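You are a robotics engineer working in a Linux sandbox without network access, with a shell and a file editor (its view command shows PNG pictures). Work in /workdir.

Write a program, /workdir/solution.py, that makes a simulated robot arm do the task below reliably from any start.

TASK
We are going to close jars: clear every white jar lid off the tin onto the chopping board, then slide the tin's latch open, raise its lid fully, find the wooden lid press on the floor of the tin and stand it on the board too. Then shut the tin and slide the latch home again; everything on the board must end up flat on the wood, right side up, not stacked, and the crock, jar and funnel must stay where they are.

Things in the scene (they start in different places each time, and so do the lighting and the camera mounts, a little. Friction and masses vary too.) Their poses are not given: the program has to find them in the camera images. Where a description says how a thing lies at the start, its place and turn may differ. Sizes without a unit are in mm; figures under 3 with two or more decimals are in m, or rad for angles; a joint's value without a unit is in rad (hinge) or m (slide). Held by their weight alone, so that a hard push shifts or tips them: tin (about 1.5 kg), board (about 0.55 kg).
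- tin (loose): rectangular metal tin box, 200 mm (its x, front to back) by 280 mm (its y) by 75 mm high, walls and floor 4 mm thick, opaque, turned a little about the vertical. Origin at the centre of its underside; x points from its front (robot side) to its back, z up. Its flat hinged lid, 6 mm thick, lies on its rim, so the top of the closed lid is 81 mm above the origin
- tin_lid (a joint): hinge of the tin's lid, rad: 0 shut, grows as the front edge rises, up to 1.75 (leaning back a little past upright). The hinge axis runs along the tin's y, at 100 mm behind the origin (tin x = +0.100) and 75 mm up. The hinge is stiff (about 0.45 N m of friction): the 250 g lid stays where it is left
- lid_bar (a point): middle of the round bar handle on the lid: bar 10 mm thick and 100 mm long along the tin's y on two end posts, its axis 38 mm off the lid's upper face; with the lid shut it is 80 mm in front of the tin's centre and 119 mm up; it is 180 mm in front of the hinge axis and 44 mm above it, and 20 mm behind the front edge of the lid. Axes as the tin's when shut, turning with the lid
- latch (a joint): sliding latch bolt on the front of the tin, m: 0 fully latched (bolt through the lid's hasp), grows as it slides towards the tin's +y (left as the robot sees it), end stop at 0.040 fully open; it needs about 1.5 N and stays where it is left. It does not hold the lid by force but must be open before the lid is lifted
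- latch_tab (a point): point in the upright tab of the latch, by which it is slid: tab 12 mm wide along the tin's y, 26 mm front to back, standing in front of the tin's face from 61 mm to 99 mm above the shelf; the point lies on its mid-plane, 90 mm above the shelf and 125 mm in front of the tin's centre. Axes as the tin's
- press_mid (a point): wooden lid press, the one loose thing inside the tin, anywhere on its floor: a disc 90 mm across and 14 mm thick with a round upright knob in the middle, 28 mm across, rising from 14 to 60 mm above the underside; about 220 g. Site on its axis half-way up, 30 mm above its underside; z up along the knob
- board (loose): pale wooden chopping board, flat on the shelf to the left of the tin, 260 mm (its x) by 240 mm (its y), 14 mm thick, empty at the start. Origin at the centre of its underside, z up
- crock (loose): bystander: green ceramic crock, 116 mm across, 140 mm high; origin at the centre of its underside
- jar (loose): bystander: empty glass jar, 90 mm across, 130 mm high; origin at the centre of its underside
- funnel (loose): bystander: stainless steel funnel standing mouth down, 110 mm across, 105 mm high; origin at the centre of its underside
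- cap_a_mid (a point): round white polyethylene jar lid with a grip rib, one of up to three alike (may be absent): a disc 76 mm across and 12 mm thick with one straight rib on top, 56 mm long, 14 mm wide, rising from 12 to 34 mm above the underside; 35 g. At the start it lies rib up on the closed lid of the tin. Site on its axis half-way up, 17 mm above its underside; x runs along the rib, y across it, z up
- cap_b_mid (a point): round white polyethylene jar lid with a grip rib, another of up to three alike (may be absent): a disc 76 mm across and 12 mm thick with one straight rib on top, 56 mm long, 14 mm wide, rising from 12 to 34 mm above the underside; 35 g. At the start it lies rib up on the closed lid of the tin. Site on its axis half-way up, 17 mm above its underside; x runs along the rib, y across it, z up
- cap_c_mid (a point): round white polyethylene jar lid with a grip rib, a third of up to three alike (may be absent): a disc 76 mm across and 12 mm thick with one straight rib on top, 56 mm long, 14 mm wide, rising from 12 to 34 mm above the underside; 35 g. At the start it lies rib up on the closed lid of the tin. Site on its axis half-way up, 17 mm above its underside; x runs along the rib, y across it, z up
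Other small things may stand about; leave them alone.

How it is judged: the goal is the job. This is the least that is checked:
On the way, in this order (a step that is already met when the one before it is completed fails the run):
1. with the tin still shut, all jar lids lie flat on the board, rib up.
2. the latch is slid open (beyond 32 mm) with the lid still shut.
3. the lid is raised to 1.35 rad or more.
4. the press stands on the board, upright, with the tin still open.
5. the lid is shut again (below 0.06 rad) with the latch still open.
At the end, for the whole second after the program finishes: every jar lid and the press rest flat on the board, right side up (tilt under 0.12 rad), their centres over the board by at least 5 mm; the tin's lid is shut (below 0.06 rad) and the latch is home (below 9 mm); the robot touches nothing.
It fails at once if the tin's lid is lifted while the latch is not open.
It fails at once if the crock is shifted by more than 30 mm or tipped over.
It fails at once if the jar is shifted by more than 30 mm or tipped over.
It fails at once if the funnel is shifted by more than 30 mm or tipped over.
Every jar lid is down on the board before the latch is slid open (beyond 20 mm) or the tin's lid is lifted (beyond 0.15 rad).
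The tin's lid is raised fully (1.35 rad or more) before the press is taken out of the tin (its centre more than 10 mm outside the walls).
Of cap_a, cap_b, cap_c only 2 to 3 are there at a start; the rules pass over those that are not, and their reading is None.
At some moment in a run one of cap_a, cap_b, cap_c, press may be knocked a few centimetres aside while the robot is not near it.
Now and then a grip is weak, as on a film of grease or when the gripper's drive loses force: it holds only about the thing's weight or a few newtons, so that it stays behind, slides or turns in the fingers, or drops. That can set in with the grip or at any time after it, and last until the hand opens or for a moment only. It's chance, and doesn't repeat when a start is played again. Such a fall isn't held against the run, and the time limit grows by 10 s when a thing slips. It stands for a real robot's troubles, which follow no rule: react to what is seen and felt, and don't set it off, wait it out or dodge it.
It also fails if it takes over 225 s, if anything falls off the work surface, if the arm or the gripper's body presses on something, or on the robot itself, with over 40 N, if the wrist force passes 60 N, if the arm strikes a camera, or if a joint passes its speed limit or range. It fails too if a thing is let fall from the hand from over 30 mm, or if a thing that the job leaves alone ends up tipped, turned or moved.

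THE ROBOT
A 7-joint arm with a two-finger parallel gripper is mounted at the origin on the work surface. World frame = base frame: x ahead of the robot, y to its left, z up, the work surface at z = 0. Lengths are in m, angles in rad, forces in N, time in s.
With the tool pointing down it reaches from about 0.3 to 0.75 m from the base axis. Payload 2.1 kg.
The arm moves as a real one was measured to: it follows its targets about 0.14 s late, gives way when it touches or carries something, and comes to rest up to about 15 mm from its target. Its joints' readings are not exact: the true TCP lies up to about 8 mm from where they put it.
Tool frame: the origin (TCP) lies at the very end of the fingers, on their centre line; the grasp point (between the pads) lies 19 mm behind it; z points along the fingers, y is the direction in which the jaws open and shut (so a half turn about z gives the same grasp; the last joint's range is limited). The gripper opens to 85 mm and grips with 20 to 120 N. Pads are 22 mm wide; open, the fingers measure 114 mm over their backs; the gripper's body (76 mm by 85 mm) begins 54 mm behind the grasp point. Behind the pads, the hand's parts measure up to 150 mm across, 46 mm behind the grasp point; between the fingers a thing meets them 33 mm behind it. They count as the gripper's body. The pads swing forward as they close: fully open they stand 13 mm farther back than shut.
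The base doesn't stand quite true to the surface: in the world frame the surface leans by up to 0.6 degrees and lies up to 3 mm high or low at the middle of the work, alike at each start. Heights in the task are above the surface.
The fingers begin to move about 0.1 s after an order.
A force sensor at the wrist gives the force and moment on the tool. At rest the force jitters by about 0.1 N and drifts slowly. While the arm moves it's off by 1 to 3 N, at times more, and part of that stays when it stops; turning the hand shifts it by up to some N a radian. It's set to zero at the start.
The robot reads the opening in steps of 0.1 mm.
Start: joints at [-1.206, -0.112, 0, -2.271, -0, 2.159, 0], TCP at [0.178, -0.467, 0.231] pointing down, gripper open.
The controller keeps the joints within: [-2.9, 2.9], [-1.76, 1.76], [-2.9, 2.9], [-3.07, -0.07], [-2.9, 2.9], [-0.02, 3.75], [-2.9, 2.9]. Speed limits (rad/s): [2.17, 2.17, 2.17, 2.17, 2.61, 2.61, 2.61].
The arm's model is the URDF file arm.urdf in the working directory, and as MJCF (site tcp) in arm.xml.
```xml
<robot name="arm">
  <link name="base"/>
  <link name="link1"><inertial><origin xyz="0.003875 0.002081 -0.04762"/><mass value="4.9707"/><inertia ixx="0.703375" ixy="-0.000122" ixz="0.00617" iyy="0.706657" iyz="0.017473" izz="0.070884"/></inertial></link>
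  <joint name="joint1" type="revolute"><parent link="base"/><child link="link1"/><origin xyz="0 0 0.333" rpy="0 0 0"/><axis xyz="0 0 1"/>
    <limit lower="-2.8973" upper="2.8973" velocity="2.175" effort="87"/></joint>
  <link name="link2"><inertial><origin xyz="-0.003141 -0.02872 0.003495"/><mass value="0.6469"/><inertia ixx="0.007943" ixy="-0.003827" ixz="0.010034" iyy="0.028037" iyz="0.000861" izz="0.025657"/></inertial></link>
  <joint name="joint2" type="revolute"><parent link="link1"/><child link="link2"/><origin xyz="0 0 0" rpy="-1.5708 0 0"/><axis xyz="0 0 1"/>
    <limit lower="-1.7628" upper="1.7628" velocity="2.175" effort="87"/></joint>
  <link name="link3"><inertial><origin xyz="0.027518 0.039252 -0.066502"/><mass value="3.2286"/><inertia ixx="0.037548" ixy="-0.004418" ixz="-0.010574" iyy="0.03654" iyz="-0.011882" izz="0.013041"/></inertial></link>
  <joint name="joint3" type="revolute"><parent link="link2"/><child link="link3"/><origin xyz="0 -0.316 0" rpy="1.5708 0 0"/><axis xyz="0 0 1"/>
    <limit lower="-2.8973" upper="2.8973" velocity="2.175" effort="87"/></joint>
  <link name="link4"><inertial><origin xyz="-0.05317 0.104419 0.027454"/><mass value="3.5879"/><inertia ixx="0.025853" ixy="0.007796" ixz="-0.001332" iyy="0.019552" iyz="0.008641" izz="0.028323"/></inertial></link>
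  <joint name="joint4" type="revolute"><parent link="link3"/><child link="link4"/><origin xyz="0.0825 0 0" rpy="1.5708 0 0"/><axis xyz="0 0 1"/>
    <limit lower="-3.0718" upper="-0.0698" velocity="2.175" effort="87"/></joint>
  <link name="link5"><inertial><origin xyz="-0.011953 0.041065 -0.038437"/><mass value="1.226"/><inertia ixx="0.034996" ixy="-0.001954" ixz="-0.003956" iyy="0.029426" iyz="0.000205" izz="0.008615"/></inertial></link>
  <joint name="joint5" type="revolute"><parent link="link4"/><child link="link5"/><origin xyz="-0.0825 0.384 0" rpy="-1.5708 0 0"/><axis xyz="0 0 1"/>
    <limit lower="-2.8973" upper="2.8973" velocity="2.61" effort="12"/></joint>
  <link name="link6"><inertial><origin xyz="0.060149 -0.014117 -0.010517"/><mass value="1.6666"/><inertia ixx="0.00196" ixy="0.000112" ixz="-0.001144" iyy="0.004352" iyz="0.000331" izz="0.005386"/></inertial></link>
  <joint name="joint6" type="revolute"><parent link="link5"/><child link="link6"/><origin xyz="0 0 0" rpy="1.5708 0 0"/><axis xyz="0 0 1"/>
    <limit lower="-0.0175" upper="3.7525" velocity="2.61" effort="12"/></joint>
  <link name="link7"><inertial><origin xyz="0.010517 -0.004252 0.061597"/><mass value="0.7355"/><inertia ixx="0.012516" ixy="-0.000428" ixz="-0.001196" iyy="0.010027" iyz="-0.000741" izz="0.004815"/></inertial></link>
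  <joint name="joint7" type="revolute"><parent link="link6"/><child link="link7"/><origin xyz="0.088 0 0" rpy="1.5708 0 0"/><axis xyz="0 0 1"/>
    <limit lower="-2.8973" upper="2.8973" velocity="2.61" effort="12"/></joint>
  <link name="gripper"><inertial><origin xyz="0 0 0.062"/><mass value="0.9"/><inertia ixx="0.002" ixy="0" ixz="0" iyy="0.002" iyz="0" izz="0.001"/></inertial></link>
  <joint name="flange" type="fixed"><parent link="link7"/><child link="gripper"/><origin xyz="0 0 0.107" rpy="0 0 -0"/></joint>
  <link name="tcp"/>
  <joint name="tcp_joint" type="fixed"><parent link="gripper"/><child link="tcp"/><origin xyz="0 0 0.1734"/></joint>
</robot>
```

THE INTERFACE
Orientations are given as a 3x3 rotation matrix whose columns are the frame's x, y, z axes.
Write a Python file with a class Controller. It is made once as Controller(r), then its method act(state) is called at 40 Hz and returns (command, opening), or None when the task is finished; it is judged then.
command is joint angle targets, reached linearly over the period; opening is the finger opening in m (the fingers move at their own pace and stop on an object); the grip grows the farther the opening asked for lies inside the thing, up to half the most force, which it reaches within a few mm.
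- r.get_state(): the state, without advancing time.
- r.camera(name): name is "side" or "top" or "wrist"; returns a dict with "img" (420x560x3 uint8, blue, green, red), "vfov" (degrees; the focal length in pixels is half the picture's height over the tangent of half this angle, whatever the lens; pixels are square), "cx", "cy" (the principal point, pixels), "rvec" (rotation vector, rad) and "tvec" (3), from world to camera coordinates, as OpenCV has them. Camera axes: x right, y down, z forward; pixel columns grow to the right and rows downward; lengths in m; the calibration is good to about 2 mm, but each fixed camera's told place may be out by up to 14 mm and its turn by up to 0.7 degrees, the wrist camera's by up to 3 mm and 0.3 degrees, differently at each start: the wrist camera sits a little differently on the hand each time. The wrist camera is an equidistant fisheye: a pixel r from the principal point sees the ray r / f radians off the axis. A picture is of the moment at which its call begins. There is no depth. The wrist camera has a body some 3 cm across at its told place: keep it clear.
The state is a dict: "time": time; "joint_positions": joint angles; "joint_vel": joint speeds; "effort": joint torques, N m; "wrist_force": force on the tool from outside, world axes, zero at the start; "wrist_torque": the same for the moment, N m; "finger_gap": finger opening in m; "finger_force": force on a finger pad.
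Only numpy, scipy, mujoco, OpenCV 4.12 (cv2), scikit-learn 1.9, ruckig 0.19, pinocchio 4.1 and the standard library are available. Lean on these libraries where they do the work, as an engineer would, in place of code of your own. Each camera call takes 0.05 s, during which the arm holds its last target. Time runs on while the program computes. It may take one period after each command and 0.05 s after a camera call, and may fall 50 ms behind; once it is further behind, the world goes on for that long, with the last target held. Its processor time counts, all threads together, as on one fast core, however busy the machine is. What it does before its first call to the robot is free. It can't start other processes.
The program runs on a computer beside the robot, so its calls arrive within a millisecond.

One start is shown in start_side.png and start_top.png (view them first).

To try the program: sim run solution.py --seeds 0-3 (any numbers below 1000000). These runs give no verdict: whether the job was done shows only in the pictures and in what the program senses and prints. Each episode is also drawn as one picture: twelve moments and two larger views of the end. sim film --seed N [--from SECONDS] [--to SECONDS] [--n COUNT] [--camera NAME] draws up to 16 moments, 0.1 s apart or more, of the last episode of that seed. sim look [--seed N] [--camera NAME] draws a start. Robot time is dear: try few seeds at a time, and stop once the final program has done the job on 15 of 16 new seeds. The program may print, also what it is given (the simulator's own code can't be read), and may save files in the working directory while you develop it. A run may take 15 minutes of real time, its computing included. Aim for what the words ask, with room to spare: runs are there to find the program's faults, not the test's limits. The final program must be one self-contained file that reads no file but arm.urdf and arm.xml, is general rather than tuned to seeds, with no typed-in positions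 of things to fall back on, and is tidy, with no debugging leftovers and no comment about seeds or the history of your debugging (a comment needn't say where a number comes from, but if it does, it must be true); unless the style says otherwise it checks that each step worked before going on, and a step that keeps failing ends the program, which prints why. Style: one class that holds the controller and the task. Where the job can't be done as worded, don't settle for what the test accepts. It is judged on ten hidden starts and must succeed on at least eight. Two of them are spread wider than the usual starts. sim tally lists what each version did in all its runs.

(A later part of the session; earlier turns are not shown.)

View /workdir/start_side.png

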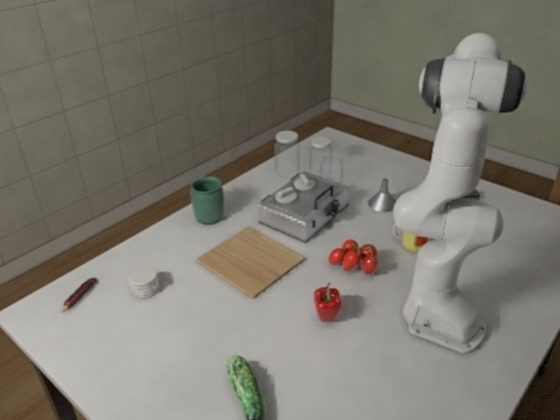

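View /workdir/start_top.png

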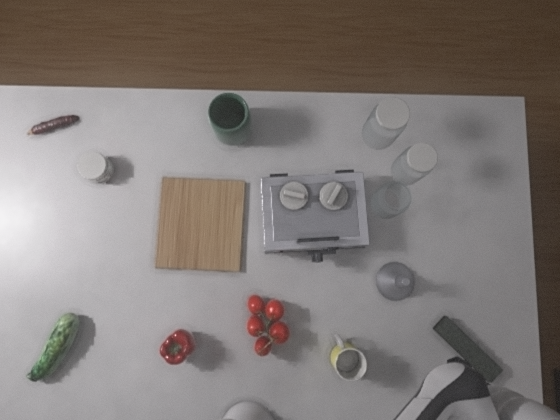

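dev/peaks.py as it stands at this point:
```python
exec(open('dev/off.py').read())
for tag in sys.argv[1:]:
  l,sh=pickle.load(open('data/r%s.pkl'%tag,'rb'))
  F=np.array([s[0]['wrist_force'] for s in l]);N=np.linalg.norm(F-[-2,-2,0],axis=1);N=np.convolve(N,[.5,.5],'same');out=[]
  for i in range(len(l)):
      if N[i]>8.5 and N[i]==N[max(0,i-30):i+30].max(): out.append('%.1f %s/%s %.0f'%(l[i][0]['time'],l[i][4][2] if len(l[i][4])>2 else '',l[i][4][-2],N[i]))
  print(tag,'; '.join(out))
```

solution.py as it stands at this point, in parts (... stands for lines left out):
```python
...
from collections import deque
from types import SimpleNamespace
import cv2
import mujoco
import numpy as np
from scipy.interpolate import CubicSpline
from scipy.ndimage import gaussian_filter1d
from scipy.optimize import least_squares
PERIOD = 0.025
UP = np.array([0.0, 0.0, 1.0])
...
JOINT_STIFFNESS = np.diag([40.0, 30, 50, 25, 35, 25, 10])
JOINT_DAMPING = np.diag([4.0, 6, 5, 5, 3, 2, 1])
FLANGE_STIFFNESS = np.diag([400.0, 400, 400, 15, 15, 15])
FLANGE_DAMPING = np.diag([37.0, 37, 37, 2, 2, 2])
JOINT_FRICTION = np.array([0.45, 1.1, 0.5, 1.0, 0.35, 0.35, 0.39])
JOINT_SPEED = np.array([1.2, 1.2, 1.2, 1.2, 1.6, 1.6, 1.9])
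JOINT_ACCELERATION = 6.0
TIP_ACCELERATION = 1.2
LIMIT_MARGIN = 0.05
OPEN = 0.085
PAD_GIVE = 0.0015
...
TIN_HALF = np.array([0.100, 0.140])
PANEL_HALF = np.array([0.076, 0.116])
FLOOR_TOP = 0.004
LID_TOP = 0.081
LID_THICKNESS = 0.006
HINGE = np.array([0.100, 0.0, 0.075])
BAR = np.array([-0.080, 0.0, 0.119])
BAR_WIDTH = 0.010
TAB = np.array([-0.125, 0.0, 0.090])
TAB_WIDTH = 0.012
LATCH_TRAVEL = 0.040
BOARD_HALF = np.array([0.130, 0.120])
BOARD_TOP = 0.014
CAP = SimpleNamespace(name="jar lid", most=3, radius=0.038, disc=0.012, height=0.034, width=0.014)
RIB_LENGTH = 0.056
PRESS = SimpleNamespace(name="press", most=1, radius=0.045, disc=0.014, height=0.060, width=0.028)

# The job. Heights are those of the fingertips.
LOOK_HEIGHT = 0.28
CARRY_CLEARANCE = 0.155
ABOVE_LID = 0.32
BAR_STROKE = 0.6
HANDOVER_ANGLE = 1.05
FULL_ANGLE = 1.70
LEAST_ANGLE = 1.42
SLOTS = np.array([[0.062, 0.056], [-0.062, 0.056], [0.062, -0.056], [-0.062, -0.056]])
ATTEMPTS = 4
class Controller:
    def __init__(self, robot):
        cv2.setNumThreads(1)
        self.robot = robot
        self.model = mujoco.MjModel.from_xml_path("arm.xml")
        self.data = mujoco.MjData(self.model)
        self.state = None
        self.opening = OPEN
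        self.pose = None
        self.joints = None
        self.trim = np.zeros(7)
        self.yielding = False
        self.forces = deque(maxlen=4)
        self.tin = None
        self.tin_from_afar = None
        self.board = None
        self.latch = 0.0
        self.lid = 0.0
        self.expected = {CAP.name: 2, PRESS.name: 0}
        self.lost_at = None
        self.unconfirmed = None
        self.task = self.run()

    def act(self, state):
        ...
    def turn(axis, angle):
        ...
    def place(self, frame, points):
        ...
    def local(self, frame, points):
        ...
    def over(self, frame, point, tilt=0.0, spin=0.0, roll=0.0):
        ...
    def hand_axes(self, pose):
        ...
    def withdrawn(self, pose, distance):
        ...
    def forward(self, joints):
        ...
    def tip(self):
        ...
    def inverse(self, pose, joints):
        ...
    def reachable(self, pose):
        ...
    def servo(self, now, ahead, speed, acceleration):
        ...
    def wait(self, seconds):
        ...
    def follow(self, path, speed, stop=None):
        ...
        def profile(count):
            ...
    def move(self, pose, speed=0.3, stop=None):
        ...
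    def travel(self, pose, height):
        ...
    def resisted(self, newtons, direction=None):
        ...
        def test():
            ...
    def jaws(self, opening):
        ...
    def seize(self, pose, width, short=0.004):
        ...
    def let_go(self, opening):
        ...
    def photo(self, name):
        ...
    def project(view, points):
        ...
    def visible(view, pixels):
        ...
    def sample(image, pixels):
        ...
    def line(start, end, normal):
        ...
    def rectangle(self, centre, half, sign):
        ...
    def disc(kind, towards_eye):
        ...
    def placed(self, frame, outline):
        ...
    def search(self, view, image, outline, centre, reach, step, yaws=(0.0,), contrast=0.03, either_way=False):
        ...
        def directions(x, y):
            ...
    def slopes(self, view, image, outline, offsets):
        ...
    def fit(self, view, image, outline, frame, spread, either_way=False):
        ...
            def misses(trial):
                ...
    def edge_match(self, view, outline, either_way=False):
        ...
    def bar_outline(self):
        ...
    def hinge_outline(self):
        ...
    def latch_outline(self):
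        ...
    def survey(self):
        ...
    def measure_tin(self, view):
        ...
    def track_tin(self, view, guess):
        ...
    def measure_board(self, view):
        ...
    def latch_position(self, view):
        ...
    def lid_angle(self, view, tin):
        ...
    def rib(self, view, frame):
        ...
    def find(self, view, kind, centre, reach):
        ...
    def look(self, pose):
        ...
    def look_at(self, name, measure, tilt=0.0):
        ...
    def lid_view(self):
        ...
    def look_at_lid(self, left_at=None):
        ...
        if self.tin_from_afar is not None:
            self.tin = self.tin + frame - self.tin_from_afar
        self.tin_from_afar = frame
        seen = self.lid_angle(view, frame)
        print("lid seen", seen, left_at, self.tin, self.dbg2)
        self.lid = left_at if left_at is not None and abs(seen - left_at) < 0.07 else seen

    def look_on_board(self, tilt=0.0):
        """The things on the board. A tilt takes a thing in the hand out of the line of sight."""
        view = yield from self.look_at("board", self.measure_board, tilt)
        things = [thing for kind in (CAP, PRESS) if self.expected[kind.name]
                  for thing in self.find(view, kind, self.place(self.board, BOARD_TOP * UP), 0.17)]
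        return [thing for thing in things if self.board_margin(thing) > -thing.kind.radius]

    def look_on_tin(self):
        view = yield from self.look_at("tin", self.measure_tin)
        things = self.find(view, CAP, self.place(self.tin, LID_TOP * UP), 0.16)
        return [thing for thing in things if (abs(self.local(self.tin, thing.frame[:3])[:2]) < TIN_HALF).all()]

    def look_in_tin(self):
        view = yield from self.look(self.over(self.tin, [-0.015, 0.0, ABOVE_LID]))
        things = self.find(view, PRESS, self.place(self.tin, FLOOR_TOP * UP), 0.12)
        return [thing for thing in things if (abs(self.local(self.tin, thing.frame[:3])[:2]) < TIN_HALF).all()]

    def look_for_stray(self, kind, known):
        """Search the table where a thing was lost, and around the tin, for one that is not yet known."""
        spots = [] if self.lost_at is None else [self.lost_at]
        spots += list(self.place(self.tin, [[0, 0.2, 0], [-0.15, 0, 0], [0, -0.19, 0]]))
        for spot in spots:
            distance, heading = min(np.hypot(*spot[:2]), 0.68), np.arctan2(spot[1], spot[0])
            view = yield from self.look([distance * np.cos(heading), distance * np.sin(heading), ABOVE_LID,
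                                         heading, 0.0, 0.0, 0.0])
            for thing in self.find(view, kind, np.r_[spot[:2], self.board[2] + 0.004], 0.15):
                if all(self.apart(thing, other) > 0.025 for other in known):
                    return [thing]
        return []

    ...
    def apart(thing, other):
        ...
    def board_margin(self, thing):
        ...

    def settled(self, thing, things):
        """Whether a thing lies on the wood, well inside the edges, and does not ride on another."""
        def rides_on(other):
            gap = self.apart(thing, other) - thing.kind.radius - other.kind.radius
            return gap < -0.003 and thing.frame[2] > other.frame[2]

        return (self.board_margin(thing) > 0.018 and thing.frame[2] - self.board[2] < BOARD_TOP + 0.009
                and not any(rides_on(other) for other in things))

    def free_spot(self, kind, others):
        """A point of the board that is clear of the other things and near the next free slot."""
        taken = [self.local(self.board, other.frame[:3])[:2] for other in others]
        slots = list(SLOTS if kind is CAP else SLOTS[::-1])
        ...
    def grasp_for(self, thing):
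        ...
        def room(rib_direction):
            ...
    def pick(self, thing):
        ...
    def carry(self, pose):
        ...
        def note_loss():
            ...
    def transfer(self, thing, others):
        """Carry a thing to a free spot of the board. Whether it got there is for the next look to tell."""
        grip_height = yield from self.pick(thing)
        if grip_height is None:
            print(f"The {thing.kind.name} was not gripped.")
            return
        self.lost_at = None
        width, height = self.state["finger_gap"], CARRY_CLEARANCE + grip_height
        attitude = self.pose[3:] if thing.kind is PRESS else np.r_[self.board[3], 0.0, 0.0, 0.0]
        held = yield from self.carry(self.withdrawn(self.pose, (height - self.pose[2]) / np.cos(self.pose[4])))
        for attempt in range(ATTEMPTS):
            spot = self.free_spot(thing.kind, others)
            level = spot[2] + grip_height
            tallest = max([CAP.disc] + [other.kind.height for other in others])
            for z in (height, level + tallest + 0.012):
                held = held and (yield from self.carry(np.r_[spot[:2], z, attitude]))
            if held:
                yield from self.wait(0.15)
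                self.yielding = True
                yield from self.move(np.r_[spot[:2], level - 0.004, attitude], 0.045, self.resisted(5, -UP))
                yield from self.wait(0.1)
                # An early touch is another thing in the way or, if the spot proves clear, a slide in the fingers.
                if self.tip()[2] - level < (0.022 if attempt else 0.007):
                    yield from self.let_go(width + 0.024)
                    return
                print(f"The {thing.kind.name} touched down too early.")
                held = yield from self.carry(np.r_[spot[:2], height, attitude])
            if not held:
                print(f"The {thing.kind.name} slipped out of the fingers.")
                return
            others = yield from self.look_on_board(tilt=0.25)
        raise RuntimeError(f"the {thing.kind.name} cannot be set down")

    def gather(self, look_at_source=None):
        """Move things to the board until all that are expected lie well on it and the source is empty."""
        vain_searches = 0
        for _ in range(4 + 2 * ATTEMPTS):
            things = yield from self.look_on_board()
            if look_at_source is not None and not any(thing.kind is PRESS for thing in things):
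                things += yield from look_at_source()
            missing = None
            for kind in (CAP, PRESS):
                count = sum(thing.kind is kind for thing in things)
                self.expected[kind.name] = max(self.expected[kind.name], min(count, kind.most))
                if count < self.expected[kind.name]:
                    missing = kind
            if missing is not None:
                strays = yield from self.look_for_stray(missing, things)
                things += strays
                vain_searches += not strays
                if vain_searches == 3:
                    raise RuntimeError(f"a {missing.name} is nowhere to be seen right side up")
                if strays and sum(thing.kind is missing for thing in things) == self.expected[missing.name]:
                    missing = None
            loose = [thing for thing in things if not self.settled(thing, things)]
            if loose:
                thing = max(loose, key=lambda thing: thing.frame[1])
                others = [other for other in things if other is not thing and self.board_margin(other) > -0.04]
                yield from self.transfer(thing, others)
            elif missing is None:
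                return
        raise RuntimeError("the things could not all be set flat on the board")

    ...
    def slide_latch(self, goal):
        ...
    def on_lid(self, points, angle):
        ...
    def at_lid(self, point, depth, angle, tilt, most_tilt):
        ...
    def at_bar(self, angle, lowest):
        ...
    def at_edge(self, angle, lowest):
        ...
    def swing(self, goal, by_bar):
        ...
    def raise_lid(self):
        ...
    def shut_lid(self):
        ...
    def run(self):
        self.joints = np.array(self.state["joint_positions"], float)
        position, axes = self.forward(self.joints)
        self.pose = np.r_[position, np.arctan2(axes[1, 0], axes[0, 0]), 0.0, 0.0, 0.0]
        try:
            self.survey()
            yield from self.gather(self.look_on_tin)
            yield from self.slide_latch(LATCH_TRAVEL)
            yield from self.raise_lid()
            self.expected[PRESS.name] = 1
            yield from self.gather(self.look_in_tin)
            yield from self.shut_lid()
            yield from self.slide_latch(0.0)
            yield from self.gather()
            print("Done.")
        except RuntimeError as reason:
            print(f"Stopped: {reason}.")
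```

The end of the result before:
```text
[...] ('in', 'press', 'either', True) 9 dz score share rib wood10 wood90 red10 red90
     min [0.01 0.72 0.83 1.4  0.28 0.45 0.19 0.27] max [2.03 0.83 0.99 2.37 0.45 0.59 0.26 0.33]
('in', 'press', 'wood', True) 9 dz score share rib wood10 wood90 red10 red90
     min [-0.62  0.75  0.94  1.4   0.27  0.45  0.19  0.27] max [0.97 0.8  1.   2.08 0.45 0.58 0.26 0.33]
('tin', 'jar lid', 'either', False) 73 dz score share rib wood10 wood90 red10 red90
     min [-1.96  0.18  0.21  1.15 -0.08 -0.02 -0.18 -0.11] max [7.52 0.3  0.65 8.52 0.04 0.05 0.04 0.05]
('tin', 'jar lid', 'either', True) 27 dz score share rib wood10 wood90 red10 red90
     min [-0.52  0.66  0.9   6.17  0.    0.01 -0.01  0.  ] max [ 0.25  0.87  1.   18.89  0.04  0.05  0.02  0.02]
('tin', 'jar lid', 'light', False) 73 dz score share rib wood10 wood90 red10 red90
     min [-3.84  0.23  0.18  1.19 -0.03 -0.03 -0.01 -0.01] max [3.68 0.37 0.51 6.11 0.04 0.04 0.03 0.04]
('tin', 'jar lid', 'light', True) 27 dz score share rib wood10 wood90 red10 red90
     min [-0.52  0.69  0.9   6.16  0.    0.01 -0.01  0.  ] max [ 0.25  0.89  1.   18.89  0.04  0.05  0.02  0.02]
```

```bash
cd /workdir; python3 - <<'E'
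exec(open('dev/ed.py').read())
cut("    def find(","    def look(",'''    def support(self, point):
        """Height of what lies under a point: the tin's lid or floor, the board, or the table."""
        if (abs(self.local(self.tin, point)[:2]) < TIN_HALF).all():
            return self.tin[2] + (LID_TOP if self.lid < 0.2 else FLOOR_TOP)
        return self.board[2] + BOARD_TOP * (abs(self.local(self.board, point)[:2]) < BOARD_HALF).all()

    def find(self, view, kind, centre, reach):
        """The things of a kind that stand right side up, about level with `centre` and within reach of it."""
        image = view.light if kind is CAP else view.dark_wood
        found = []
        for start, score in self.search(view, image, self.disc(kind, view.eye - centre), centre, reach, 0.002,
                                        either_way=True):
            if score < 0.33:
                break
            outline = self.disc(kind, view.eye - start[:3])
            face = self.project(view, self.placed(start, np.vstack([0.5 * outline, 0.75 * outline]))[:, 0])
            paler, browner = np.percentile(self.sample(view.wood, face), [10, 90])
            reddest = np.percentile(self.sample(view.red, face), 90)
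            if not (browner < 0.2 if kind is CAP else paler > 0.15 and reddest < 0.55):
                continue
            frame, share = self.fit(view, image, outline, start, [0.01] * 4, True)
            if share < 0.85:
                tipped, tipped_share = self.fit(view, image, outline, np.r_[frame, 0, 0], [0.01] * 4 + [0.2] * 2, True)
                if tipped_share > share + 0.05 and np.linalg.norm(tipped[4:]) > 0.15:
                    frame, share = tipped[:4], tipped_share
            frame[3], clarity = self.rib(view, frame) if kind is CAP else (0.0, np.inf)
            # The apparent size gives the height only roughly, so that of the support is preferred.
            rise = self.support(frame[:3]) - frame[2]
            if abs(rise) < kind.height_doubt:
                frame[:3] += (view.eye - frame[:3]) * rise / (view.eye[2] - frame[2])
            thing = SimpleNamespace(kind=kind, frame=frame)
            self.dbg3.append((kind.name, frame, rise, score, share, clarity))
            if (score + share > 1.05 and clarity > 2.5 and abs(rise) < 0.04
                    and all(self.apart(thing, other) > 0.025 for other in found)):
                found.append(thing)
        return found

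''')
rep("height=0.034, width=0.014)","height=0.034, width=0.014,\n                      height_doubt=0.006)")
rep("height=0.060, width=0.028)","height=0.060, width=0.028,\n                        height_doubt=0.03)")
rep("        self.unconfirmed = None\n","        self.unconfirmed = None\n        self.dbg3 = []\n")
rep("tilt=0.25)","tilt=0.12)")
rep(" and thing.frame[2] - self.board[2] < BOARD_TOP + 0.009\n                and not"," and thing.frame[2] - self.board[2] < BOARD_TOP + 0.01\n                and not")
rep("return gap < -0.003 and thing.frame[2] > other.frame[2]","return other is not thing and gap < -0.003 and thing.frame[2] >= other.frame[2] - 0.001")
save()
E
cat > dev/t13.py <<'E'
exec(open('dev/off.py').read())
import collections
G=collections.defaultdict(list)
for tag in sys.argv[1:]:
  l,sh=pickle.load(open('data/r%s.pkl'%tag,'rb'));line=[]
  T=np.array([s[0]['time'] for s in l]);opened=[s[0]['time'] for s in l if 'look_in_tin' in s[4]]+[999];shut=[s[0]['time'] for s in l if 'shut_lid' in s[4]]+[999]
  for i,c in enumerate(sh):
    w=c['who'];t=c['st']['time']
    if c['name']!='wrist':continue
    v=view(c);C.tin=c['tin'];C.board=c['board'];C.lid=1.7*(opened[0]-5<t<shut[0]);C.latch=0
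    if 'look_on_tin' in w: C.measure_tin(v);cen=C.place(C.tin,LID_TOP*UP);ks=[CAP];r=.16;n='tin'
    elif 'look_on_board' in w: C.measure_board(v);cen=C.place(C.board,BOARD_TOP*UP);ks=[CAP,PRESS];r=.17;n='board'
    elif 'look_in_tin' in w: cen=C.place(C.tin,.004*UP);ks=[PRESS];r=.12;n='in'
    elif w[0]=='pick':
        p,Rm=C.forward(c['st']['joint_positions']);p=p+Rm[:,2]*.1;cen=np.r_[p[:2],C.support(p)];ks=[PRESS if C.opening and c['st']['finger_gap']>.044 and C.lid else CAP];r=.06;n='pick'
    elif 'look_for_stray' in w:
        p,Rm=C.forward(c['st']['joint_positions']);cen=np.r_[p[:2],C.board[2]+.004];ks=[PRESS if C.lid else CAP];r=.15;n='stray'
    else: continue
    cnt=''
    for k in ks:
        C.dbg3=[];F=C.find(v,k,cen,r);cnt+=k.name[0]*len(F)
        for d in C.dbg3:
            ok=any(d[1] is f.frame for f in F);dup=any(np.linalg.norm((d[1]-f.frame)[:2])<.025 for f in F)
            if ok or not dup: G[(n,d[0],ok)].append([d[2]*1e3,d[3],d[4],d[3]+d[4],min(d[5],99)])
            if ok and d[3]+d[4]<1.25 or not dup and d[3]+d[4]>.95: print('   note',tag,t,n,ok,d)
    line.append(n+':'+cnt)
  print(tag,' '.join(line))
np.set_printoptions(precision=2)
for k in sorted(G): A=np.array(G[k]);print(k,len(A),A.min(0),A.max(0))
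E
python3 dev/t13.py 5721_529 8623_a34 4454_87e 7640_f09 3242_0a8 4605_34e 6652_5c8 5413_fdf
```

```text
5721_529 board: tin:jj pick:j board:j tin:j pick:j board:jj tin: board:jj in:p pick:j board:jj in:p pick:p board:jjp board:jjp
   note 8623_a34 79.55 board False ('press', array([0.4556, 0.1879, 0.0154, 0.    ]), np.float64(-0.0157403992075587), np.float32(0.36448348), np.float64(0.625), inf)
   note 8623_a34 112.8 board False ('press', array([0.4546, 0.185 , 0.0155, 0.    ]), np.float64(0.012411935985125275), np.float32(0.3565691), np.float64(0.625), inf)
8623_a34 board: tin:jj pick:j board: tin:jj pick:j board:j tin:j pick:j board:jj tin: board:jj in:p pick:p board:jjp board:jjp
   note 4454_87e 70.9667 board False ('press', array([ 0.3663,  0.1171, -0.0323,  0.    ]), np.float64(0.047500980338557826), np.float32(0.33121654), np.float64(0.6388888888888888), inf)
   note 4454_87e 103.9667 board False ('press', array([ 0.3657,  0.1116, -0.0368,  0.    ]), np.float64(0.05196588461187601), np.float32(0.34595054), np.float64(0.6944444444444444), inf)
4454_87e board: tin:jj pick:j board:j tin:j pick:j board:jj tin: board:jj in:p pick:p board:jjp board:jjp
   note 7640_f09 71.625 board False ('press', array([0.37  , 0.1493, 0.0154, 0.    ]), np.float64(-0.007203230281477128), np.float32(0.43864647), np.float64(0.6111111111111112), inf)
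   note 7640_f09 104.8833 board False ('press', array([0.3715, 0.1497, 0.0146, 0.    ]), np.float64(-0.0009415534975419602), np.float32(0.38177615), np.float64(0.6111111111111112), inf)
7640_f09 board: tin:jj pick:j board:j tin:j pick:j board:jj tin: board:jj in:p pick:p board:jjp board:jjp
   note 3242_0a8 80.7333 board False ('press', array([0.3761, 0.122 , 0.0127, 0.    ]), np.float64(-0.0002157197648467845), np.float32(0.3583747), np.float64(0.6805555555555556), inf)
   note 3242_0a8 113.875 board True ('press', array([ 0.369 ,  0.1179, -0.0226,  0.    ]), np.float64(0.03474227528016983), np.float32(0.35713324), np.float64(0.7083333333333334), inf)
3242_0a8 board: tin:jjj pick:j board:j tin:jj pick:j board:jj tin:j pick:j board:jjj tin: board:jjj in:p pick:p board:jjjp board:jjjpp
   note 4605_34e 52.2917 board True ('press', array([0.4093, 0.4444, 0.0158, 0.    ]), np.float64(-0.0022962017705649047), np.float32(0.40566868), np.float64(0.6944444444444444), inf)
   note 4605_34e 85.2417 board False ('press', array([0.4093, 0.4445, 0.016 , 0.    ]), np.float64(-0.006088478352079148), np.float32(0.39780784), np.float64(0.625), inf)
   note 4605_34e 94.675 board False ('press', array([0.4094, 0.4443, 0.0163, 0.    ]), np.float64(-0.006337129136671223), np.float32(0.3940118), np.float64(0.6111111111111112), inf)
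   note 4605_34e 104.7333 board True ('press', array([0.4181, 0.2937, 0.0159, 0.    ]), np.float64(0.015859453493508348), np.float32(0.4262205), np.float64(0.75), inf)
   note 4605_34e 104.7333 board False ('press', array([0.4092, 0.4446, 0.0159, 0.    ]), np.float64(-0.0077046963971667305), np.float32(0.39103913), np.float64(0.625), inf)
   note 4605_34e 137.35 board True ('press', array([0.4185, 0.2933, 0.0161, 0.    ]), np.float64(0.02004454291047283), np.float32(0.41871476), np.float64(0.7222222222222222), inf)
   note 4605_34e 137.35 board False ('press', array([0.4093, 0.4443, 0.0161, 0.    ]), np.float64(-0.00273846113962432), np.float32(0.39693642), np.float64(0.5972222222222222), inf)
4605_34e board: tin:jj pick:j board:j tin:j pick:j board:j tin:j pick:j board:jj tin: stray:j pick:j board:j board:jjp tin: board:jj in:p pick:p board:jjp pick:p board:jjpp board:jjpp
   note 6652_5c8 67.5667 board False ('press', array([ 0.5966,  0.3974, -0.0442,  0.    ]), np.float64(0.06025747334835681), np.float32(0.33205825), np.float64(0.6527777777777778), inf)
   note 6652_5c8 78.1583 board False ('press', array([0.4136, 0.2228, 0.0158, 0.    ]), np.float64(-0.016579044459790124), np.float32(0.34378904), np.float64(0.6666666666666666), inf)
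   note 6652_5c8 78.1583 board True ('press', array([0.5803, 0.3877, 0.0158, 0.    ]), np.float64(0.010439399112203113), np.float32(0.3355957), np.float64(0.7222222222222222), inf)
   note 6652_5c8 89.3 board False ('press', array([0.4109, 0.2269, 0.0158, 0.    ]), np.float64(0.007275735006893252), np.float32(0.3795113), np.float64(0.6111111111111112), inf)
   note 6652_5c8 92.7833 stray True ('press', array([0.4103, 0.2133, 0.0158, 0.    ]), np.float64(0.003996625224391162), np.float32(0.355942), np.float64(0.7222222222222222), inf)
   note 6652_5c8 94.1333 stray False ('press', array([0.4437, 0.2427, 0.0158, 0.    ]), np.float64(0.005759175213302728), np.float32(0.35885), np.float64(0.6388888888888888), inf)
   note 6652_5c8 99.35 board False ('press', array([0.4108, 0.2242, 0.016 , 0.    ]), np.float64(-0.006186129473416492), np.float32(0.36648077), np.float64(0.5972222222222222), inf)
   note 6652_5c8 99.35 board False ('press', array([ 0.5891,  0.3921, -0.0203,  0.    ]), np.float64(0.03626014928801213), np.float32(0.33151746), np.float64(0.6388888888888888), inf)
   note 6652_5c8 102.85 stray True ('press', array([0.4092, 0.2167, 0.016 , 0.    ]), np.float64(0.008197801677410993), np.float32(0.355626), np.float64(0.7222222222222222), inf)
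   note 6652_5c8 104.2 stray True ('press', array([0.4395, 0.2487, 0.016 , 0.    ]), np.float64(-0.006390557269257791), np.float32(0.33247492), np.float64(0.8055555555555556), inf)
   note 6652_5c8 109.4083 board False ('press', array([0.4092, 0.2306, 0.0158, 0.    ]), np.float64(-0.009671108415250675), np.float32(0.34322733), np.float64(0.6111111111111112), inf)
   note 6652_5c8 109.4083 board False ('press', array([0.5798, 0.3879, 0.0158, 0.    ]), np.float64(0.02286098392564773), np.float32(0.33531278), np.float64(0.6527777777777778), inf)
   note 6652_5c8 112.8917 stray False ('press', array([0.4089, 0.2174, 0.0158, 0.    ]), np.float64(0.013562697718492878), np.float32(0.3422816), np.float64(0.6666666666666666), inf)
   note 6652_5c8 122.8417 board True ('press', array([0.4107, 0.2284, 0.0159, 0.    ]), np.float64(0.00826442613431875), np.float32(0.39403898), np.float64(0.7083333333333334), inf)
   note 6652_5c8 122.8417 board False ('press', array([ 0.5937,  0.3939, -0.0277,  0.    ]), np.float64(0.04358112318296004), np.float32(0.34066528), np.float64(0.6805555555555556), inf)
   note 6652_5c8 126.2917 stray True ('press', array([0.4099, 0.214 , 0.0159, 0.    ]), np.float64(0.006631132753825604), np.float32(0.37537527), np.float64(0.6805555555555556), inf)
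   note 6652_5c8 127.6417 stray False ('press', array([0.449 , 0.2464, 0.0159, 0.    ]), np.float64(0.0008458228827117557), np.float32(0.35513648), np.float64(0.6666666666666666), inf)
   note 6652_5c8 139.775 stray True ('press', array([0.4104, 0.2209, 0.0161, 0.    ]), np.float64(-0.02174025645864998), np.float32(0.34646437), np.float64(0.7361111111111112), inf)
   note 6652_5c8 147.4667 board False ('press', array([0.4123, 0.2272, 0.0159, 0.    ]), np.float64(0.002471396159709255), np.float32(0.35414636), np.float64(0.6944444444444444), inf)
   note 6652_5c8 150.9417 stray False ('press', array([0.4101, 0.2147, 0.0159, 0.    ]), np.float64(0.0032139818949048667), np.float32(0.37626243), np.float64(0.625), inf)
   note 6652_5c8 152.2917 stray True ('press', array([0.4392, 0.2492, 0.0159, 0.    ]), np.float64(-0.010671100238528273), np.float32(0.3606745), np.float64(0.8055555555555556), inf)
   note 6652_5c8 161.4917 board False ('press', array([ 0.5964,  0.3973, -0.0427,  0.    ]), np.float64(0.0587750741775209), np.float32(0.34358343), np.float64(0.625), inf)
   note 6652_5c8 164.9667 stray False ('press', array([0.409 , 0.2174, 0.0161, 0.    ]), np.float64(0.011009681510737616), np.float32(0.35529244), np.float64(0.6111111111111112), inf)
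   note 6652_5c8 174.7583 board False ('press', array([0.4104, 0.2237, 0.016 , 0.    ]), np.float64(0.000132344418599082), np.float32(0.35277808), np.float64(0.625), inf)
   note 6652_5c8 179.575 stray True ('press', array([0.4397, 0.2486, 0.016 , 0.    ]), np.float64(-0.007540306828601025), np.float32(0.3404345), np.float64(0.8055555555555556), inf)
   note 6652_5c8 188.8667 board False ('press', array([ 0.5943,  0.3954, -0.0378,  0.    ]), np.float64(0.05385374537274079), np.float32(0.33602422), np.float64(0.625), inf)
   note 6652_5c8 192.3583 stray False ('press', array([0.4108, 0.2202, 0.0161, 0.    ]), np.float64(-0.023999316938601845), np.float32(0.33023745), np.float64(0.6944444444444444), inf)
6652_5c8 board: tin:jj pick:j board:j tin:j pick:j board:jj tin: board:jj in:p pick:j board:jj in:p pick:p board:jjpp in: stray:p stray: stray: pick: board:jjp in: stray:pp stray: stray: stray: board:jjp in: stray:pp stray:p stray: stray: board:jjp in: stray:p stray: stray: pick: board:jjpp in: stray:pp stray: stray: pick: board:jjp in: stray:pp stray: stray: pick: board:jjp in: stray:p stray:p stray: pick: board:jjp in: stray:p stray: stray: pick: board:jjp in: stray:p stray:p stray: pick: board:jjp in: stray:p stray: stray: pick:
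   note 5413_fdf 16.8333 stray False ('jar lid', array([ 0.5851, -0.0147,  0.0201, -0.6632]), np.float64(-0.014495002719026684), np.float32(0.62106454), np.float64(0.8611111111111112), np.float32(1.3308632))
   note 5413_fdf 27.9917 stray False ('jar lid', array([ 0.5852, -0.0149,  0.0198, -0.2443]), np.float64(-0.014230818001684088), np.float32(0.6181955), np.float64(0.8333333333333334), np.float32(1.1525437))
   note 5413_fdf 43.3917 pick True ('jar lid', array([ 0.5877,  0.022 , -0.0081, -0.1396]), np.float64(0.014217731501641675), np.float32(0.432574), np.float64(0.6944444444444444), np.float32(5.916668))
   note 5413_fdf 43.3917 pick False ('jar lid', array([ 0.5859, -0.0078,  0.0157, -0.1745]), np.float64(-0.00960640429732455), np.float32(0.3841382), np.float64(0.5694444444444444), np.float32(9.428885))
   note 5413_fdf 51.325 pick True ('jar lid', array([ 0.588 ,  0.01  ,  0.023 , -0.1745]), np.float64(-0.017011650636434988), np.float32(0.43607798), np.float64(0.7638888888888888), np.float32(7.2377224))
   note 5413_fdf 59.2 pick True ('jar lid', array([ 0.5872,  0.0085,  0.0233, -0.1396]), np.float64(-0.01725865906154543), np.float32(0.4238053), np.float64(0.7361111111111112), np.float32(7.6403656))
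   note 5413_fdf 67.1583 pick True ('jar lid', array([ 0.5869,  0.0087,  0.0214, -0.1745]), np.float64(-0.015162869790345073), np.float32(0.4521301), np.float64(0.7361111111111112), np.float32(8.425471))
   note 5413_fdf 71.5167 tin False ('jar lid', array([ 0.5693, -0.0478,  0.1129, -0.1745]), np.float64(-0.10639449845126958), np.float32(0.3308799), np.float64(0.625), np.float32(6.4926596))
   note 5413_fdf 75.1 pick True ('jar lid', array([ 0.587 ,  0.0082,  0.0241, -0.1745]), np.float64(-0.01759015499913587), np.float32(0.42399347), np.float64(0.7222222222222222), np.float32(6.874774))
   note 5413_fdf 83.0333 pick True ('jar lid', array([ 0.5872,  0.0083,  0.0239, -0.1396]), np.float64(-0.017618632323695402), np.float32(0.4327773), np.float64(0.7638888888888888), np.float32(7.2771373))
   note 5413_fdf 91.0167 pick True ('jar lid', array([ 0.5871,  0.0082,  0.024 , -0.1745]), np.float64(-0.017419086341045657), np.float32(0.42318457), np.float64(0.7361111111111112), np.float32(7.2325163))
   note 5413_fdf 98.9333 pick True ('jar lid', array([ 0.5883,  0.0129,  0.0197, -0.1396]), np.float64(-0.013191808259934218), np.float32(0.43224365), np.float64(0.7222222222222222), np.float32(6.4690423))
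   note 5413_fdf 106.85 pick True ('jar lid', array([ 0.5872,  0.0085,  0.0236, -0.1745]), np.float64(-0.017458567275770377), np.float32(0.43434843), np.float64(0.75), np.float32(7.352968))
5413_fdf board: tin:jj pick:j board: tin:j stray: stray: stray: stray: pick:j board: tin:j stray: stray: stray: stray: pick:j board:j tin: stray:j pick:j board:j tin: stray:j pick:j board:j tin: stray:j pick:j board:j tin: stray:j pick:j board:j tin: stray:j pick:j board:j tin: stray:j pick:j board:j tin: stray:j pick:j board:j tin: stray:j pick:j board:j tin: stray:j pick:j
('board', 'jar lid', False) 1 [-81.72   0.34   0.53   0.86   1.85] [-81.72   0.34   0.53   0.86   1.85]
('board', 'jar lid', True) 104 [-16.15   0.49   0.83   1.37   8.31] [ 9.11  0.87  1.    1.87 19.32]
('board', 'press', False) 29 [-16.58   0.33   0.53   0.86  99.  ] [60.26  0.44  0.69  1.05 99.  ]
('board', 'press', True) 29 [-14.21   0.34   0.69   1.06  99.  ] [34.74  0.75  0.92  1.57 99.  ]
('in', 'press', True) 9 [-27.35   0.72   0.83   1.62  99.  ] [-0.05  0.83  0.99  1.82 99.  ]
('pick', 'jar lid', False) 1 [-9.61  0.38  0.57  0.95  9.43] [-9.61  0.38  0.57  0.95  9.43]
('pick', 'jar lid', True) 32 [-17.62   0.42   0.69   1.13   5.92] [14.22  0.8   1.    1.77 24.65]
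('pick', 'press', True) 8 [-10.17   0.71   0.78   1.5   99.  ] [ 4.84  0.86  0.94  1.8  99.  ]
('stray', 'jar lid', False) 2 [-14.5    0.62   0.83   1.45   1.15] [-14.23   0.62   0.86   1.48   1.33]
('stray', 'jar lid', True) 10 [-14.67   0.57   0.83   1.4   12.16] [ 5.55  0.6   0.89  1.49 23.16]
('stray', 'press', False) 8 [-24.     0.33   0.58   0.93  99.  ] [53.8   0.38  0.69  1.02 99.  ]
('stray', 'press', True) 17 [-21.74   0.33   0.68   1.06  99.  ] [ 8.2   0.55  0.85  1.39 99.  ]
('tin', 'jar lid', False) 2 [-106.39    0.33    0.46    0.79    5.92] [-94.93   0.33   0.62   0.96   6.49]
('tin', 'jar lid', True) 31 [-1.75  0.64  0.9   1.6   6.18] [ 6.09  0.86  1.    1.86 18.94]
```

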